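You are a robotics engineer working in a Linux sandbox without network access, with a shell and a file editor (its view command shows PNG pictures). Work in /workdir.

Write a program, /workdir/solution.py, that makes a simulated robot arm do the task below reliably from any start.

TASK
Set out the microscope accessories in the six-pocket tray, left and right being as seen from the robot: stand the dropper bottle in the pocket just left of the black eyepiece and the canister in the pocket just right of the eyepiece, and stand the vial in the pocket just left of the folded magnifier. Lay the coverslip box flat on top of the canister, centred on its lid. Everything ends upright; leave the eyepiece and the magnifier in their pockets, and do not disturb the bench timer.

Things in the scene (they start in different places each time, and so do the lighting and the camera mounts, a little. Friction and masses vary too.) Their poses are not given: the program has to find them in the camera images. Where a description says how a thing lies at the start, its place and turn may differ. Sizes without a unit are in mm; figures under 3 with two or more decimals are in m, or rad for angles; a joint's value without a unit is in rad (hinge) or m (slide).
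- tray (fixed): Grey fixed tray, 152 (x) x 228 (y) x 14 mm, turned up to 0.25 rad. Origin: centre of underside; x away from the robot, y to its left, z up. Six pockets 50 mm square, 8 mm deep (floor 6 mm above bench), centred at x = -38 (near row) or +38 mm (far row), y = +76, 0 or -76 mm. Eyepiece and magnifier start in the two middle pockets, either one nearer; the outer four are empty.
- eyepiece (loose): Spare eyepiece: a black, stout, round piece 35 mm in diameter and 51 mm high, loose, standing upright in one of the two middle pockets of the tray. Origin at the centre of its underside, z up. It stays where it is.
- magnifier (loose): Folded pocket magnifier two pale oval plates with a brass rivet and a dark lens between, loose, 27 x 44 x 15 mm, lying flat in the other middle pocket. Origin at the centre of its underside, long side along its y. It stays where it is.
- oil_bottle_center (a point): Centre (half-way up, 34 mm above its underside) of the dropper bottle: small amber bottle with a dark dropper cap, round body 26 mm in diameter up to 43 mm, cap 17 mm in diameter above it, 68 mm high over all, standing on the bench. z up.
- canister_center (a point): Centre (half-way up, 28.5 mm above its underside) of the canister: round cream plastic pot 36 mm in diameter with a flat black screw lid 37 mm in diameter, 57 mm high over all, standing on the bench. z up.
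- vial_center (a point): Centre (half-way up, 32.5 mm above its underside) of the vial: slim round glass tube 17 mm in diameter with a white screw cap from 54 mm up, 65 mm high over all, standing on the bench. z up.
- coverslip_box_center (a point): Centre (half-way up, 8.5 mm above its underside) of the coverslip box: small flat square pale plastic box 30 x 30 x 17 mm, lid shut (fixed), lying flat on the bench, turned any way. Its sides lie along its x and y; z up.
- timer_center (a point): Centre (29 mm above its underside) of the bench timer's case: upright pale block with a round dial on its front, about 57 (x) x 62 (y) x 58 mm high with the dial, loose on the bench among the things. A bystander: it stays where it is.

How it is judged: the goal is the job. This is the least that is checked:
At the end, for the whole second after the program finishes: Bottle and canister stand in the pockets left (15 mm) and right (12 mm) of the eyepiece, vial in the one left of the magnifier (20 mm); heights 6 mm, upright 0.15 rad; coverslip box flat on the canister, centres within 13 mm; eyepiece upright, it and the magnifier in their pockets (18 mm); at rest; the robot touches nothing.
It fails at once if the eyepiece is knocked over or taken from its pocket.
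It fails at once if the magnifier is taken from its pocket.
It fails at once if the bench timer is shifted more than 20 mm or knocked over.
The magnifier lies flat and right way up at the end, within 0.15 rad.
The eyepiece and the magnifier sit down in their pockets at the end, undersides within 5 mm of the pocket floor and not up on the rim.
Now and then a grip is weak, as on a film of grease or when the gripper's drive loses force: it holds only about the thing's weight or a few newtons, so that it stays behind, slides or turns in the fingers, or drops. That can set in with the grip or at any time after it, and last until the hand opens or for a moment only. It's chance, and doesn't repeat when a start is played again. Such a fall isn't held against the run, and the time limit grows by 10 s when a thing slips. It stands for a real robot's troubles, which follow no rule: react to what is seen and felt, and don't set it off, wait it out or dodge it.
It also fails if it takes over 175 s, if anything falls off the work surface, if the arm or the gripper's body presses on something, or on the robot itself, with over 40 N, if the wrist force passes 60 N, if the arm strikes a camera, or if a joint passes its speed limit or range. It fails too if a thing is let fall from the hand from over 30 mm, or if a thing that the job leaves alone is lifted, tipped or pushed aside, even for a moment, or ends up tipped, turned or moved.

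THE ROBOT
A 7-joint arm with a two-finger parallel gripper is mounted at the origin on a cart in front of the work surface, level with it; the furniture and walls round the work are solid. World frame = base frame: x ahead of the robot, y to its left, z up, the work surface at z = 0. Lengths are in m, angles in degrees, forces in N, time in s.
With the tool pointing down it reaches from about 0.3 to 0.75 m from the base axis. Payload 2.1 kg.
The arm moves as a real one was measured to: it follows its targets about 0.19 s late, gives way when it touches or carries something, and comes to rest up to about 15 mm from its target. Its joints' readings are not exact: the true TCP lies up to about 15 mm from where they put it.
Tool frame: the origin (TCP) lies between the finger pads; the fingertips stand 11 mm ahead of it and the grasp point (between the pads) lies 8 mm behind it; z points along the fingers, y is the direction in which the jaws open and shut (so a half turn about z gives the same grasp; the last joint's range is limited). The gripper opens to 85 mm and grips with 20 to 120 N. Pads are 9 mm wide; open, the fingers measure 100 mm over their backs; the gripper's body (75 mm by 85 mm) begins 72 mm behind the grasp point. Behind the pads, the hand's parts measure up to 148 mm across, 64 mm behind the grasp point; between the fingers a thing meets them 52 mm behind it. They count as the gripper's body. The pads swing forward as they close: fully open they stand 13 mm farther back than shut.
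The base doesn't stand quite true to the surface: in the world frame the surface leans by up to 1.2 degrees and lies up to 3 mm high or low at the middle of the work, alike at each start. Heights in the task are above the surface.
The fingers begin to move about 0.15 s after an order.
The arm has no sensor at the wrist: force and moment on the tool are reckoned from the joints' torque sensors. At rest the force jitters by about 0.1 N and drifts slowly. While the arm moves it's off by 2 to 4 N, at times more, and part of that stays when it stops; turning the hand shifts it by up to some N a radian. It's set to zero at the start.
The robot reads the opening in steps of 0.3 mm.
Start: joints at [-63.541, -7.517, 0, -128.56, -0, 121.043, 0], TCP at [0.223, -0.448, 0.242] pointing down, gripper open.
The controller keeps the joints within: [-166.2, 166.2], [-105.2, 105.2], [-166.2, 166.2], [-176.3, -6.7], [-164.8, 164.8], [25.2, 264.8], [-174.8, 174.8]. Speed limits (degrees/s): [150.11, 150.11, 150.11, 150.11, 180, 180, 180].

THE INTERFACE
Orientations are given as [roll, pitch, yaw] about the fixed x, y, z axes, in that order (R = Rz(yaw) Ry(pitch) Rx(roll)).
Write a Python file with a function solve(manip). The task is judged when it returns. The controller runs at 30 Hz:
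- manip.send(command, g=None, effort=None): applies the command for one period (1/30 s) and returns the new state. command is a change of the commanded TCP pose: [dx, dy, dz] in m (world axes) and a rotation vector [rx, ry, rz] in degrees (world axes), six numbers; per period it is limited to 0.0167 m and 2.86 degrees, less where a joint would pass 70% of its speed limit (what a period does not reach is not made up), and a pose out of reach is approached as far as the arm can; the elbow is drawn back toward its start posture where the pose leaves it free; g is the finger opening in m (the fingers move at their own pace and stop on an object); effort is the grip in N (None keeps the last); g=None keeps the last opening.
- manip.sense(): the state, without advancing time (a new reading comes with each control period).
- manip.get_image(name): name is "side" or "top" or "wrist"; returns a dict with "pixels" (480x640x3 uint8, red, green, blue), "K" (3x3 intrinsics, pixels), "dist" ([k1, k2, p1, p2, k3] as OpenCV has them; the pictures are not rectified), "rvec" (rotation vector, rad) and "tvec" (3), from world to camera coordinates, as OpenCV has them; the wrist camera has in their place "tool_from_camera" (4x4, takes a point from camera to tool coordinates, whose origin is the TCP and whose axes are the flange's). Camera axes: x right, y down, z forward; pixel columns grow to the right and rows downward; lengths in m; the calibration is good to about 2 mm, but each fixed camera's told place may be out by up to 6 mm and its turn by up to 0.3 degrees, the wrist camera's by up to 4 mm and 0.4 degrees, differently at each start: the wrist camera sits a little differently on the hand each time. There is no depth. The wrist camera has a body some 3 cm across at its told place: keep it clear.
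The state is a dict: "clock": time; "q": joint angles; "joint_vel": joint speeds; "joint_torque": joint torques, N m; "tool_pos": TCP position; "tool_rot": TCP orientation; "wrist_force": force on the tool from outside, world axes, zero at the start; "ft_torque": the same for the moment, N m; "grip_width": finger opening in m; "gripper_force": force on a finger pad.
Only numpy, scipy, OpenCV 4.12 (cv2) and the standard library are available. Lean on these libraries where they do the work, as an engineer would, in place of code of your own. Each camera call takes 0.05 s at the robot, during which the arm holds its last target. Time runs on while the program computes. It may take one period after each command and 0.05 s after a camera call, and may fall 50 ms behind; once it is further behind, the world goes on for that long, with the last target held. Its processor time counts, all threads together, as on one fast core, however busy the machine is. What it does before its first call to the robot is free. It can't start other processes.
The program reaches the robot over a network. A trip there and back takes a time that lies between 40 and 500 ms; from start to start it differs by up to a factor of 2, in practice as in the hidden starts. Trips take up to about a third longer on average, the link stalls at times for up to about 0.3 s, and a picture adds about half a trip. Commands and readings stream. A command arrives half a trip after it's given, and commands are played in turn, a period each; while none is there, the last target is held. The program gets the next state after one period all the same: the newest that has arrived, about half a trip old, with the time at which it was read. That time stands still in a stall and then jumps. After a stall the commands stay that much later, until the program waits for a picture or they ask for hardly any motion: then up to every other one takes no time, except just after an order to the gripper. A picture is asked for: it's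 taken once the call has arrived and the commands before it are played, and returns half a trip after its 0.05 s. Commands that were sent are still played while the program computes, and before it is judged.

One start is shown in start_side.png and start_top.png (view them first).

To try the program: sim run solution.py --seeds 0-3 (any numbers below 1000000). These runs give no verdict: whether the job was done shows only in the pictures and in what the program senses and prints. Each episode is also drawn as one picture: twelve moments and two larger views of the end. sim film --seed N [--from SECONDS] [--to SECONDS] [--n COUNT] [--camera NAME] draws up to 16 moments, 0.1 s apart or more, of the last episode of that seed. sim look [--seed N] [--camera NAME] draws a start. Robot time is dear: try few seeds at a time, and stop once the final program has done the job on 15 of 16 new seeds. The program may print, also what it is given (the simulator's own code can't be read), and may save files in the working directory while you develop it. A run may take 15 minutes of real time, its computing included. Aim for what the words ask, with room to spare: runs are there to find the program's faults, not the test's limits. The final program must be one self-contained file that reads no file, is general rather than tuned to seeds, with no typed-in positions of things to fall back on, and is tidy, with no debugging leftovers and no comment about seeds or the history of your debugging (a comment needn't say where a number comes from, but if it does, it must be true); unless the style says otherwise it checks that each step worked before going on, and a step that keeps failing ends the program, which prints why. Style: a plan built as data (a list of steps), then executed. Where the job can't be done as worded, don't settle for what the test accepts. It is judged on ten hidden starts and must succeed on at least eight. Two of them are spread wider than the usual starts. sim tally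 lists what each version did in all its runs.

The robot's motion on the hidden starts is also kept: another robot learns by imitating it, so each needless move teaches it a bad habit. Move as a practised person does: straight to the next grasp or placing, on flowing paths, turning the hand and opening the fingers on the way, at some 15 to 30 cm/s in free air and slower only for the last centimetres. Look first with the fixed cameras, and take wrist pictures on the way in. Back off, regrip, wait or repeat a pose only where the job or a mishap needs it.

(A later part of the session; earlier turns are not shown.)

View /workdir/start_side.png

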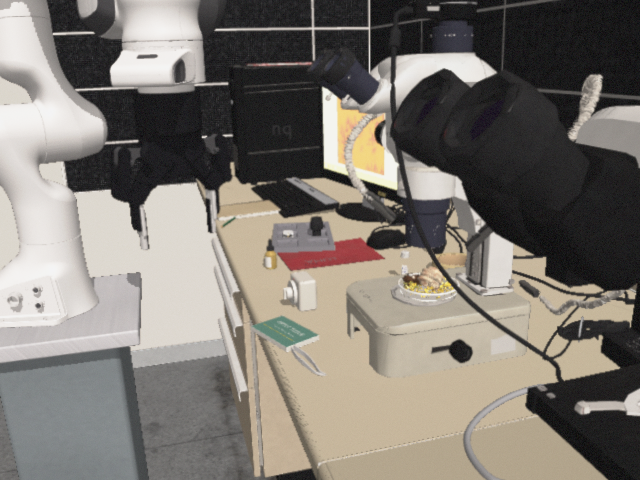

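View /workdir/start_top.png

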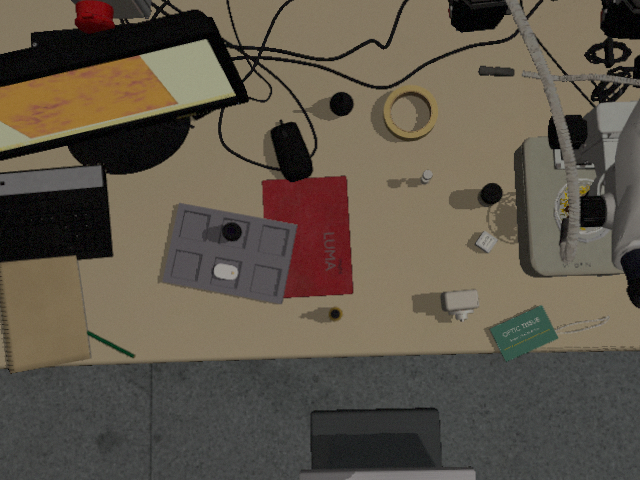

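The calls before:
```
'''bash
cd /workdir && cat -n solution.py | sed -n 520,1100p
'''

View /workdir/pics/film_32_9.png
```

```text
   520	        return apply(self.things[step.on], SHAPES[step.on].height * UP)
   521	
   522	    def fulfils(self, step):
   523	        frame = self.things[step.thing]
   524	        miss = frame[:3, 3] - self.goal(step)
   525	        return is_upright(frame) and np.linalg.norm(miss[:2]) < 8 * MM and abs(miss[2]) < 10 * MM
   526	
   527	    def floor(self, point, name):
   528	        """The likely height of what a thing at the point rests on."""
   529	        lid = self.things.get("canister")
   530	        if name == "box" and lid is not None and is_upright(lid) and np.linalg.norm((lid[:3, 3] - point)[:2]) < 20 * MM:
   531	            return lid[2, 3] + SHAPES["canister"].height
   532	        on_tray = self.bystanders["tray"].distance(np.r_[point[:2], POCKET_FLOOR]) < 0
   533	        return (POCKET_FLOOR + TRAY_SIZE[2]) / 2 if on_tray else 0.0
   534	
   535	    def stacked(self):
   536	        return self.floor(self.things["box"][:3, 3], "box") > TRAY_SIZE[2]
   537	
   538	    def check(self, view, lost):
   539	        """Bring the things' places up to date from a top picture; returns where to look for those it does not show."""
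   540	        bench, leads, astray = BenchMap(view), {}, [lost] if lost else []
   541	        for name, frame in self.things.items():
   542	            if name == lost or (name == "canister" and lost != "box" and self.stacked()):
   543	                continue
   544	            parts = SHAPES[name].parts_for(frame, True)
   545	            fit = view.fit(parts[:1] if name == "vial" else parts, frame, [4 * MM, 4 * MM] + [1e-4] * 3 + [0.05],
   546	                           radius=4, count=32, reaches=(2, 2))
   547	            change = (bench.light - self.first_map.light)[bench.covered_by(apply(fit.frame, parts[0][1]), 0)]
   548	            at_first_place = np.linalg.norm((frame - self.first_places[name])[:3, 3]) < 10 * MM
   549	            if fit.support > 0.35 and (at_first_place or np.abs(change).sum() > 0.08 * change.size):
   550	                self.things[name] = fit.frame
   551	            else:
   552	                astray.append(name)
   553	        for name, frame in self.things.items():
   554	            traces = self.traces(bench, name, astray)
   555	            if name in astray:
   556	                leads[name] = [point for _, point in traces] + [SHAPES[name].centre(frame) * [1, 1, 0]]
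   557	            elif name == "vial" and "box" not in astray:   # lying in its pocket it can pass for standing
   558	                beside = [point for score, point in traces if score > 0.3 and np.linalg.norm(point - frame[:3, 3]) < 0.06]
   559	                leads.update({name: beside} if beside else {})
   560	        return leads
   561	
   562	    def traces(self, bench, name, astray):
   563	        """Scores and places of the spots where a thing's colour shows and nothing else accounts for it."""
   564	        first, feet = self.first_map, bench.foot(bench.points, 25 * MM)
   565	        brighter = bench.light - first.light
   566	        if name == "canister":
   567	            new = brighter < -0.4
   568	        else:
   569	            new = (np.abs(brighter) > 0.15) | (np.abs(bench.blue - first.blue) > 0.07)
   570	        for frame in self.first_places.values():
   571	            new |= np.linalg.norm(feet - frame[:3, 3], axis=-1) < 30 * MM
   572	        for other, frame in self.things.items():
   573	            if other not in astray:
   574	                new &= ~bench.covered_by(apply(frame, SHAPES[other].hull), 5 * MM)
   575	        on_tray = self.bystanders["tray"].distance(feet + POCKET_FLOOR * UP) < 4 * MM
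   576	        white = np.where(on_tray, ramp(brighter, 0.1, 0.3) * (first.light > -1), bench.pale)
   577	        colour = {"bottle": bench.amber, "canister": ramp(-bench.light, 0.8, 1.4)}.get(name, white)
   578	        score, traces = bench.ring(colour * new, 0, 10), []
   579	        while len(traces) < 2 and bench.peak(score)[0] > 0.12:
   580	            best, point = bench.peak(score)
   581	            score[np.linalg.norm(bench.points - point, axis=-1) < 45 * MM] = 0
   582	            traces.append((best, bench.foot(point, 25 * MM)))
   583	        return traces
   584	
   585	
   586	class Misalignment:
   587	    """How the arm's reckoning of a place differs from the top camera's: a smooth field, learnt as the job goes."""
   588	
   589	    def __init__(self):
   590	        self.places, self.offsets, self.doubts = np.zeros((0, 2)), np.zeros((0, 3)), np.zeros((0, 3))
   591	
   592	    @staticmethod
   593	    def kernel(a, b):
   594	        middle = np.array([0.55, 0.1])
   595	        return (9 * MM) ** 2 + 0.015 ** 2 * (a - middle) @ (b - middle).T
   596	
   597	    def add(self, place, offset, spread):
   598	        self.places = np.vstack([self.places, place[:2]])
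   599	        self.offsets = np.vstack([self.offsets, offset])
   600	        self.doubts = np.vstack([self.doubts, np.hypot(spread, 1.5 * MM)])
   601	
   602	    def at(self, place):
   603	        """The offset at a place, and its standard deviation."""
   604	        place = np.array([place[:2]])
   605	        cross, own = self.kernel(self.places, place)[:, 0], self.kernel(place, place)[0, 0]
   606	        gains = np.array([np.linalg.solve(self.kernel(self.places, self.places) + np.diag(doubt ** 2), cross)
   607	                          for doubt in self.doubts.T])
   608	        return (gains * self.offsets.T).sum(1), np.sqrt(own - gains @ cross + (1.5 * MM) ** 2)
   609	
   610	
   611	# ---------------------------------------------------------------- the arm
   612	
   613	# Modified Denavit-Hartenberg links (a, d, alpha); the last one ends at the TCP.
   614	LINKS = [pose([a, 0, 0], [np.radians(alpha), 0, 0]) @ pose(d * UP) for a, d, alpha in (
   615	    (0, 0.333, 0), (0, 0, -90), (0, 0.316, 90), (0.0825, 0, 90), (-0.0825, 0.384, -90), (0, 0, 90), (0.088, 0.2874, 90))]
   616	POSTURE = np.radians([-63.541, -7.517, 0, -128.56, 0, 121.043, 0])
   617	POSTURE_PULL = 0.022 * np.array([0, 1, 1, 1, 1, 1, 0])
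   618	JOINT_RANGE = np.radians([[-166, -105, -166, -176, -164, 25, -174], [166, 105, 166, -7, 164, 264, 174]])
   619	JOINT_MARGIN = 0.15
   620	JOINT_STEP = 0.62 * np.radians([150] * 4 + [180] * 3) * DT
   621	MOVE_STEP, TURN_STEP = 16 * MM, np.radians(2.8)
   622	
   623	
   624	def kinematics(q):
   625	    """The TCP's frame and its Jacobian."""
   626	    T, frames = np.eye(4), []
   627	    for link, angle in zip(LINKS, q):
   628	        T = T @ link @ pose(rotvec=angle * UP)
   629	        frames.append(T)
   630	    axes, origins = np.array(frames)[:, :3, 2], np.array(frames)[:, :3, 3]
   631	    return T, np.vstack([np.cross(axes, T[:3, 3] - origins).T, axes.T])
   632	
   633	
   634	def twist(start, end):
   635	    """The shift and turn, in world axes, from one frame to another."""
   636	    return np.r_[end[:3, 3] - start[:3, 3], cv2.Rodrigues(end[:3, :3] @ start[:3, :3].T)[0].ravel()]
   637	
   638	
   639	def moved(frame, by):
   640	    T = pose(frame[:3, 3] + by[:3], by[3:])
   641	    T[:3, :3] = T[:3, :3] @ frame[:3, :3]
   642	    return T
   643	
   644	
   645	def resolve(J, move, spare):
   646	    """The joint motion nearest to `spare` that gives the TCP's move."""
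   647	    return spare + J.T @ np.linalg.solve(J @ J.T + 1e-6 * np.eye(6), move - J @ spare)
   648	
   649	
   650	def joint_step(q, frame, periods=1):
   651	    """How the robot's controller moves its joint targets from `q` to reach the frame."""
   652	    T, J = kinematics(q)
   653	    return resolve(J, twist(T, frame), periods * POSTURE_PULL * (POSTURE - q))
   654	
   655	
   656	class Twin:
   657	    """A model of the arm on its springs, fitted to logged motion; it answers without the network's delay."""
   658	    STIFFNESS = np.diag([67, 6, 42, 28.5, 52.5, 37.4, 13.8]), np.diag([730] * 3 + [26] * 3)
   659	    DAMPING = np.diag([9.2, 4.5, 3.6, 6.5, 5.3, 3.3, 1.54]), np.diag([66] * 3 + [3.2] * 3)
   660	    INERTIA = np.diag([1, 0.58, 0.05, 0.08, 0.05, 0.31, 0.08]), np.diag([8.2] * 3 + [0] * 3)
   661	    FRICTION = np.array([0.64, 1.26, 1.02, 1.05, 1.34, 0.96, 0.67])
   662	    SAG, FLANGE = 4.1, 0.18
   663	
   664	    def __init__(self, q):
   665	        self.q, self.target = q.copy(), q.copy()
   666	        self.speed, self.friction = np.zeros(7), np.zeros(7)
   667	        self.linearise()
   668	
   669	    def linearise(self):
   670	        """Each of the arm's properties is a sum of one at the joints and one at the flange."""
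   671	        self.frame, self.J = kinematics(self.q)
   672	        J = self.J.copy()
   673	        J[:3] += np.cross(self.FLANGE * self.frame[:3, 2], J[3:].T).T
   674	        self.spring, damper, mass = (joints + J.T @ flange @ J
   675	                                     for joints, flange in (self.STIFFNESS, self.DAMPING, self.INERTIA))
   676	        self.resistance = mass / DT + damper + DT * self.spring
   677	        self.drive = mass @ self.speed / DT - self.SAG * J[2]
   678	
   679	    def command_for(self, velocity):
   680	        """The target frame that makes the TCP take up the velocity in the next period."""
   681	        speed = resolve(self.J, velocity, self.speed)
   682	        torque = self.resistance @ speed - self.drive + self.FRICTION * np.tanh(speed / 0.02)
   683	        return moved(self.frame, self.J @ np.linalg.solve(self.spring, torque))
   684	
   685	    def swivel(self, joints):
   686	        """Move the elbow by as much of the joint motion as leaves the TCP where it is."""
   687	        joints = resolve(self.J, np.zeros(6), joints)
   688	        self.q, self.target = self.q + joints, self.target + joints
   689	
   690	    def advance(self):
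   691	        yielding = np.linalg.inv(self.resistance)
   692	        speed = yielding @ (self.drive + self.spring @ (self.target - self.q) + self.friction)
   693	        for j in list(range(7)) * 3:
   694	            friction = min(max(self.friction[j] - speed[j] / yielding[j, j], -self.FRICTION[j]), self.FRICTION[j])
   695	            speed += yielding[j] * (friction - self.friction[j])
   696	            self.friction[j] = friction
   697	        self.q, self.speed = self.q + DT * speed, speed
   698	        self.linearise()
   699	
   700	
   701	def curve(controls, count=240):
   702	    """Hand poses along a smooth curve from the first control pose to the last."""
   703	    degree = min(2, len(controls) - 1)
   704	    knots = np.r_[[0] * degree, np.linspace(0, 1, len(controls) - degree + 1), [1] * degree]
   705	    return BSpline(knots, np.array(controls), degree)(np.linspace(0, 1, count))
   706	
   707	
   708	def timed(path, speed):
   709	    """The path's pose for each control period, within the limits of speed, turn and acceleration."""
   710	    moves = np.diff(path, axis=0) * [1, 1, 1, speed / TURN_SPEED, speed / TURN_SPEED]
   711	    lengths = np.linalg.norm(moves, axis=1) + 1e-9
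   712	    bends = np.linalg.norm(np.diff(moves / lengths[:, None], axis=0), axis=1) / lengths[1:]
   713	    v = np.r_[0, np.minimum(speed, np.sqrt(1.5 * ACCELERATION / (bends + 1e-9))), 0]
   714	    for i in range(len(lengths)):
   715	        v[i + 1] = min(v[i + 1], np.sqrt(v[i] ** 2 + 2 * ACCELERATION * lengths[i]))
   716	    for i in reversed(range(len(lengths))):
   717	        v[i] = min(v[i], np.sqrt(v[i + 1] ** 2 + 2 * ACCELERATION * lengths[i]))
   718	    times = np.r_[0, np.cumsum(2 * lengths / (v[1:] + v[:-1]))]
   719	    ticks = np.linspace(0, times[-1], int(np.ceil(times[-1] / DT)) + 1)[1:]
   720	    return np.stack([np.interp(ticks, times, column) for column in path.T], 1)
   721	
   722	
   723	class Arm:
   724	    """Streams hand poses to the robot.  It steers the twin, and corrects for where the real arm departs from it."""
   725	    SMOOTHING, CATCH_UP, COMMAND_DELAY = 6, 0.15, 0.04
   726	
   727	    def __init__(self, manip):
   728	        self.manip = manip
   729	        self.state = manip.sense()
   730	        self.hand = np.r_[self.state["tool_pos"], np.radians(self.state["tool_rot"][2]), 0]
   731	        self.recent = deque([self.hand] * self.SMOOTHING, maxlen=self.SMOOTHING)
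   732	        self.twin = Twin(np.radians(self.state["q"]))
   733	        self.sent = self.wanted = self.twin.frame
   734	        self.history = deque([(self.twin.frame, self.twin.q)] * 40, maxlen=40)
   735	        self.departure = np.zeros(6)
   736	        self.trip, self.lateness = 0.25, 0.0
   737	
   738	    def frame(self):
   739	        turn = Rotation.from_euler("xyz", self.state["tool_rot"], degrees=True)
   740	        return pose(self.state["tool_pos"], turn.as_rotvec())
   741	
   742	    @property
   743	    def opening(self):
   744	        return self.state["grip_width"]
   745	
   746	    @property
   747	    def clock(self):
   748	        return self.state["clock"]
   749	
   750	    @property
   751	    def force(self):
   752	        """The upward force on the hand."""
   753	        return self.state["wrist_force"][2]
   754	
   755	    @property
   756	    def error(self):
   757	        return np.asarray(self.state["tool_pos"]) - self.hand[:3]
   758	
   759	    def ease(self, hand):
   760	        """How far the arm stays from a singular posture on the direct way to the pose; 0 if it is out of range."""
   761	        q, least = self.twin.target.copy(), np.inf
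   762	        for i, between in enumerate(np.r_[np.linspace(self.hand, hand, 20), [hand] * 6]):
   763	            q += joint_step(q, hand_frame(between), periods=3)
   764	            if (q < JOINT_RANGE[0] + JOINT_MARGIN).any() or (q > JOINT_RANGE[1] - JOINT_MARGIN).any():
   765	                return 0.0
   766	            if i % 3 == 1 and i > 3:
   767	                J = kinematics(q)[1] * np.array([1, 1, 1, 0.25, 0.25, 0.25])[:, None]
   768	                least = min(least, np.linalg.svd(J, compute_uv=False)[-1])
   769	        return least
   770	
   771	    def step(self, hand, opening=None, correct=(1, 1, 1, 1, 1, 1)):
   772	        """Command one period; along the axes switched off in `correct` the arm is left to give way."""
   773	        self.hand = np.array(hand)
   774	        self.recent.append(self.hand)
   775	        before, self.wanted = self.wanted, hand_frame(np.mean(self.recent, axis=0))
   776	        behind = twist(moved(self.twin.frame, self.departure), before)
   777	        move = twist(self.sent, self.twin.command_for(twist(before, self.wanted) / DT + behind / self.CATCH_UP))
   778	        joints = joint_step(self.twin.target, moved(self.sent, move))
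   779	        excess = max(1, np.linalg.norm(move[:3]) / MOVE_STEP, np.linalg.norm(move[3:]) / TURN_STEP,
   780	                     np.max(np.abs(joints) / JOINT_STEP))
   781	        move /= excess
   782	        self.sent = moved(self.sent, move)
   783	        self.twin.target += joints / excess
   784	        self.advance_twin()
   785	        clock = self.clock
< truncated lines 267-343 >
...turn 250 * np.maximum(CLEARANCE - room, 0)
   863	
   864	
   865	def grasp_at(shape, frame, yaw, lean):
   866	    """The hand pose that grips the thing, with the fingertips clear of what it rests on."""
   867	    hand = np.r_[shape.centre(frame), yaw, lean]
   868	    corner = 4.5 * MM * abs(np.sin(lean))
   869	    if is_upright(frame):
   870	        overlap = min(20 * MM, (shape.height - shape.tip_height) / 2)
   871	        hand[:3] = frame[:3, 3] + (shape.tip_height + overlap * np.cos(lean) + corner) * UP
   872	    else:
   873	        depth = shape.width / 2 if is_lying(frame) else shape.height / 2
   874	        overlap = min(12 * MM, (depth - MM - corner) / np.cos(lean))
   875	    return shifted(hand, (overlap - tip_ahead(shape.width)) * hand_rotation(hand)[:, 2])
   876	
   877	
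   878	def drawn_back(hand, distance):
   879	    return shifted(hand, -distance * hand_rotation(hand)[:, 2])
   880	
   881	
   882	def holding(held, point, yaw, lean):
   883	    """The hand pose that brings the origin of the held thing to the point."""
   884	    hand = np.r_[point, yaw, lean]
   885	    return shifted(hand, -hand_rotation(hand) @ held[:3, 3])
   886	
   887	
   888	class Worker:
   889	    def __init__(self, manip):
   890	        self.arm = Arm(manip)
   891	        top = self.arm.picture("top")
   892	        self.mount = self.calibrate_wrist_camera()
   893	        self.scene = Scene(View(top))
   894	        self.misalignment = Misalignment()
   895	        self.lift = 0.0   # how far the next move must first go straight up
   896	
   897	    # ------------------------------------------------------------ looking
   898	
   899	    def calibrate_wrist_camera(self):
   900	        """The camera's true pose on the hand, from where it sees the finger pads."""
   901	        image = self.arm.picture("wrist")
   902	        told = np.asarray(image["tool_from_camera"], float)
   903	        fit = View(image, told).fit(pad_parts(self.arm.opening), pose(), [3 * MM] * 3 + [0.004] * 3,
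   904	                                    radius=20, pivot=told[:3, 3])
   905	        return np.linalg.inv(fit.frame) @ told if fit.support > 0.5 else told
   906	
   907	    def wrist_view(self):
   908	        arm = self.arm
   909	        arm.hold(0.3)
   910	        image = arm.picture("wrist")
   911	        view = View(image, arm.frame() @ self.mount)
   912	        for points in hand_blocks(arm.opening):
   913	            view.hide(apply(arm.frame(), points))
   914	        return view
   915	
   916	    def sight(self, view, name, parts, frame, pivot=(0, 0, 0), turn=1e-3, count=60):
   917	        """Find in a wrist picture what the scene has at `frame`.  The fit is in the arm's reckoning."""
   918	        place = apply(frame, pivot)
   919	        offset, doubt = self.misalignment.at(place)
   920	        unusual = 12 * MM * abs(self.arm.hand[4])   # a leaning wrist has errors of its own
   921	        doubt = np.hypot(doubt, unusual + (0 if is_upright(frame) else 3 * MM))
   922	        fit = view.fit(parts, pose(offset) @ frame, [8 * MM, 8 * MM, doubt[2], 0.006, 0.006, turn],
   923	                       radius=int(min(24 + 3 * doubt[0] / MM, 60)), count=count, pivot=pivot)
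   924	        if fit.support < 0.45:
   925	            raise Mishap(f"the wrist camera does not see the {name}", name if name in SHAPES else None)
   926	        found = apply(fit.frame, pivot) - place
   927	        if is_upright(frame) and (np.abs(found - offset) < 3 * doubt).all():
   928	            self.misalignment.add(place, found, np.hypot(fit.spread, unusual))
   929	        return fit
   930	
   931	    def inspect_grip(self, view, shape, held):
   932	        """The held thing's frame in the hand as the picture has it, or None if it is not to be made out."""
   933	        hand, best = self.arm.frame(), None
   934	        for slide in np.arange(0, shape.height - shape.tip_height, 7 * MM):
   935	            fit = view.fit(shape.parts_anywhere, hand @ held @ pose(-slide * UP), [2 * MM, 2 * MM, 3 * MM] + [0.01] * 3)
   936	            if slide == 0 and fit.support > 0.6:
   937	                seen = np.linalg.inv(hand) @ fit.frame
   938	                return held if np.linalg.norm((seen - held)[:3, 3]) < 3 * MM else seen
   939	            if best is None or fit.support > best.support:
   940	                best = fit
   941	        return np.linalg.inv(hand) @ best.frame if best.support > 0.6 else None
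   942	
   943	    def review(self, lost=None):
   944	        """Draw back out of the top camera's way, check every thing and look for those that have gone astray."""
   945	        ahead = np.clip(heading(self.arm.hand), -0.2, 0.5)
   946	        yaw = np.clip(self.arm.hand[3], ahead - np.pi / 2, ahead + np.pi / 2)
   947	        self.travel(np.r_[REST_REACH * np.cos(ahead), REST_REACH * np.sin(ahead), REST_HEIGHT, yaw, 0])
   948	        self.arm.hold(0.2)
   949	        leads = self.scene.check(View(self.arm.picture("top")), lost)
   950	        for name, points in leads.items():
   951	            if not any(self.locate(name, point) for point in points):
   952	                raise Failure(f"the {name} is nowhere to be found")
   953	
   954	    def locate(self, name, point):
   955	        """Look closely at a point for a thing that may stand or lie any way; enters it in the scene if it is there."""
   956	        shape, arm = SHAPES[name], self.arm
   957	        hands = np.array([drawn_back(np.r_[point[:2], 0.02, yaw, lean], 0.11)
   958	                          for yaw in heading(point) + np.radians(np.arange(-120, 121, 20))
   959	                          for lean in np.radians([0, -15, 15, -28, 28])])
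   960	        hands[:, :3] += 30 * MM * hand_rotation(hands)[:, :, 0]
   961	        room = clearance(hands, hand_balls(WIDE_OPEN), FURNITURE)
   962	        self.travel(self.choose(hands, self.effort(hands) + crowding(room)), WIDE_OPEN)
   963	        view = self.wrist_view()
   964	        offset = self.misalignment.at(point)[0]
   965	        guesses = []
   966	        for frame, anchor in shape.resting_frames():
   967	            floor = self.scene.floor(point, name)
   968	            frame = pose(point - anchor * [1, 1, 0] + floor * UP + offset) @ frame
   969	            parts = shape.parts_for(frame, True)
   970	            shift, score = view.search(parts, frame, 54, 24, stride=3)
   971	            guesses.append((score, pose(shift) @ frame, parts))
   972	        guesses.sort(key=lambda guess: guess[0] + is_upright(guess[1]), reverse=True)
   973	        sigma = [5 * MM, 5 * MM, 5 * MM if floor else 2 * MM, 1e-3, 1e-3, 0.15]
   974	        fit = max((view.fit(parts, frame, sigma, pivot=shape.height / 2 * UP) for _, frame, parts in guesses[:10]),
   975	                  key=lambda fit: fit.support)
   976	        if fit.support < 0.5:
   977	            return False
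   978	        if name == "box" and is_upright(fit.frame) and not view.shows_print(apply(fit.frame, BOX_LABEL)):
   979	            fit.frame = fit.frame @ pose(shape.height * UP, [np.pi, 0, 0])
   980	        self.scene.things[name] = pose(-offset) @ fit.frame
   981	        print(f"{arm.clock:5.1f} s: found the {name} {'upright' if is_upright(fit.frame) else 'fallen over'}")
   982	        return True
   983	
   984	    # ------------------------------------------------------------ choosing and making moves
   985	
   986	    def effort(self, hands):
   987	        """The cost of the turning and leaning that the hand poses call for; leaning sideways is easiest."""
   988	        askew = hands[:, 3] - heading(hands.T)
   989	        return (0.5 * np.abs(hands[:, 3] - self.arm.hand[3]) + 0.6 * np.abs(askew)
   990	                + np.abs(hands[:, 4]) * (4 + 2 * np.abs(np.cos(askew))))
   991	
   992	    def choose(self, hands, costs):
   993	        """The cheapest of the hand poses that the arm gets to with ease."""
   994	        tried = []
   995	        for i in np.argsort(costs)[:40]:
   996	            tried.append((self.arm.ease(hands[i]), i))
   997	            if tried[-1][0] > 0.05:
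   998	                break
   999	        ease, i = max(tried)
  1000	        if ease < 0.025:
  1001	            raise Failure("the arm cannot reach the place")
  1002	        return hands[i]
  1003	
  1004	    def route(self, end, balls, solids):
  1005	        """A flowing path to `end` that first rises clear and then arches no higher than it must."""
  1006	        start, offset = self.arm.hand, self.misalignment.at(end)[0]
  1007	        end = shifted(end, offset)
  1008	        if start[1] < MICROSCOPE_SIDE:
  1009	            paths = [curve([start, np.r_[GATE_X, y, (start[2] + end[2]) / 2, 0.2 * start[3:] + 0.8 * end[3:]], end])
  1010	                     for y in np.arange(-0.25, 0.11, 0.025)]
  1011	            room = np.array([min(clearance(path[:-15:4], balls, FURNITURE).min(), CLEARANCE) for path in paths])
  1012	            return paths[np.argmax(room > room.max() - 3 * MM)]
  1013	        back = -hand_rotation(np.r_[start[:4], np.clip(start[4], -0.4, 0.4)])[:, 2]
  1014	        back /= back[2]
  1015	        paths, rooms = [], []
  1016	        for height in max(start[2] + 1.4 * self.lift, end[2]) + np.arange(0, 0.08, 0.01):
  1017	            climb = height - start[2]
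  1018	            first = shifted(start, min(climb, 2 * self.lift) * back + max(climb - 2 * self.lift, 0) * UP)
  1019	            last = shifted(end, (height - end[2]) * UP)
  1020	            span = (last - first) * min(0.3, 0.11 / (np.linalg.norm((last - first)[:2]) + 1e-6))
  1021	            controls = np.array([start, shifted(start, 0.6 * self.lift * back), first, first + span,
  1022	                                 last - span, last - 0.15 * span, end])
  1023	            controls[:, 3:] = start[3:] + np.outer([0, 0, 0, 0.3, 0.9, 1, 1], end[3:] - start[3:])
  1024	            paths.append(curve(controls))
  1025	            way = paths[-1][::3]
  1026	            way = way[np.min([np.linalg.norm((way - at)[:, :2], axis=1) for at in (start, end)], axis=0) > 20 * MM]
  1027	            rooms.append(clearance(shifted(way, -offset), balls, solids).min() if len(way) else CLEARANCE)
  1028	            if rooms[-1] >= CLEARANCE:
  1029	                return paths[-1]
  1030	        return paths[np.argmax(np.array(rooms) > max(rooms) - 3 * MM)]
  1031	
  1032	    def travel(self, end, opening=None, carried=None, load=np.zeros((0, 4)), watch=None):
  1033	        """Go to a hand pose given in the scene's reckoning, clear of everything but the thing carried."""
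  1034	        balls = np.vstack([hand_balls(opening or self.arm.opening), load])
  1035	        path = self.route(end, balls, self.scene.solids(but=[carried]))
  1036	        self.lift = 0.0
  1037	        self.arm.follow(path, FREE_SPEED, opening, watch)
  1038	
  1039	    def choose_grasp(self, name):
  1040	        """The grasp with room around it that takes the least effort, and the lean at which to put the thing down.
  1041	
  1042	        A fallen thing is gripped from beyond its top end, so that a quarter turn about the jaws raises it.
  1043	        Where there is no room for that, it is gripped from above, to be moved out into the open first.
  1044	        """
  1045	        shape, frame = SHAPES[name], self.scene.things[name]
  1046	        ahead, quarters = heading(frame[:3, 3]), np.pi / 2 * np.arange(-4, 5)
  1047	        if is_lying(frame):
  1048	            yaws = heading(frame[:3, 2]) + quarters[::2]
  1049	        else:
  1050	            yaws = ahead + np.radians(np.arange(-130, 131, 10)) if shape.round else heading(frame[:3, 0]) + quarters
  1051	        options = []
  1052	        for yaw in yaws[np.abs(yaws - ahead) < np.radians(150)]:
  1053	            options += [(yaw, lean, lean) for lean in np.radians([0, -7, 7, -14, 14, -21, 21, -28, 28])]
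  1054	            if not is_upright(frame):
  1055	                signs = [np.sign(np.cos(yaw - heading(frame[:3, 2])))] if is_lying(frame) else [-1, 1]
  1056	                options += [(yaw, sign * lean, sign * (lean - np.pi / 2)) for sign in signs for lean in np.radians([35, 45])]
  1057	        hands = np.array([grasp_at(shape, frame, yaw, lean) for yaw, lean, _ in options])
  1058	        backs = np.array([drawn_back(hand, shape.stand_off) for hand in hands])
  1059	        balls, solids = hand_balls(shape.width + JAW_PLAY), self.scene.solids(but=[name]) + list(FURNITURE)
  1060	        room = np.min([clearance(h, balls, solids) for h in (hands, (hands + backs) / 2, backs)], axis=0)
  1061	        raises = np.array([lean != final for _, lean, final in options])
  1062	        grasp = self.choose(hands, self.effort(hands) + crowding(room) - 8 * raises)
  1063	        return grasp, options[np.argmin(np.abs(hands - grasp).sum(1))][2]
  1064	
  1065	    # ------------------------------------------------------------ picking and placing
  1066	
  1067	    def pick(self, name, grasp):
  1068	        """Grip the thing; returns its frame in the hand."""
  1069	        arm, shape, believed = self.arm, SHAPES[name], self.scene.things[name]
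  1070	        self.travel(drawn_back(grasp, shape.stand_off), shape.width + JAW_PLAY)
  1071	        turns = not shape.round or is_lying(believed)
  1072	        parts = shape.parts_for(believed, self.scene.floor(believed[:3, 3], name) > 0)
  1073	        frame = self.sight(self.wrist_view(), name, parts, believed, turn=0.1 if turns else 1e-3).frame
  1074	        seen = grasp_at(shape, frame, grasp[3] + twist(believed, frame)[5], grasp[4])
  1075	        grasp = self.aimed(seen)
  1076	
  1077	        calm = arm.force
  1078	
  1079	        def guard():
  1080	            if arm.force > calm + 15:
  1081	                raise Mishap(f"the fingers struck something on the way to the {name}", name)
  1082	
  1083	        self.lift = shape.stand_off
  1084	        arm.follow(curve([arm.hand] + [drawn_back(grasp, share * shape.stand_off) for share in (0.7, 0.35, 0)]),
  1085	                   APPROACH_SPEED, watch=guard)
  1086	        arm.settle(lambda error: (np.abs(error @ hand_rotation(grasp)) < MM * np.array([1.5, 2, 5])).all(), 1.0)
  1087	        if np.linalg.norm(arm.error) > 7 * MM:
  1088	            raise Mishap(f"the hand did not get to the {name}", None)
  1089	        self.close()
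  1090	        if not -4 * MM < arm.opening - shape.width < 2 * MM:
  1091	            raise Mishap(f"the fingers closed to {arm.opening / MM:.0f} mm on the {name}",
  1092	                         name if arm.opening < EMPTY else None)
  1093	        if is_upright(frame):
  1094	            frame = pose(frame[:3, 3], heading(frame[:3, 0]) * UP)
  1095	        self.lift = shape.height - shape.tip_height if is_upright(frame) else 50 * MM
  1096	        held = np.linalg.inv(hand_frame(shifted(seen, arm.error))) @ frame
  1097	        held[1, 3] = 0
  1098	        return held
  1099	
  1100	    def close(self):
```

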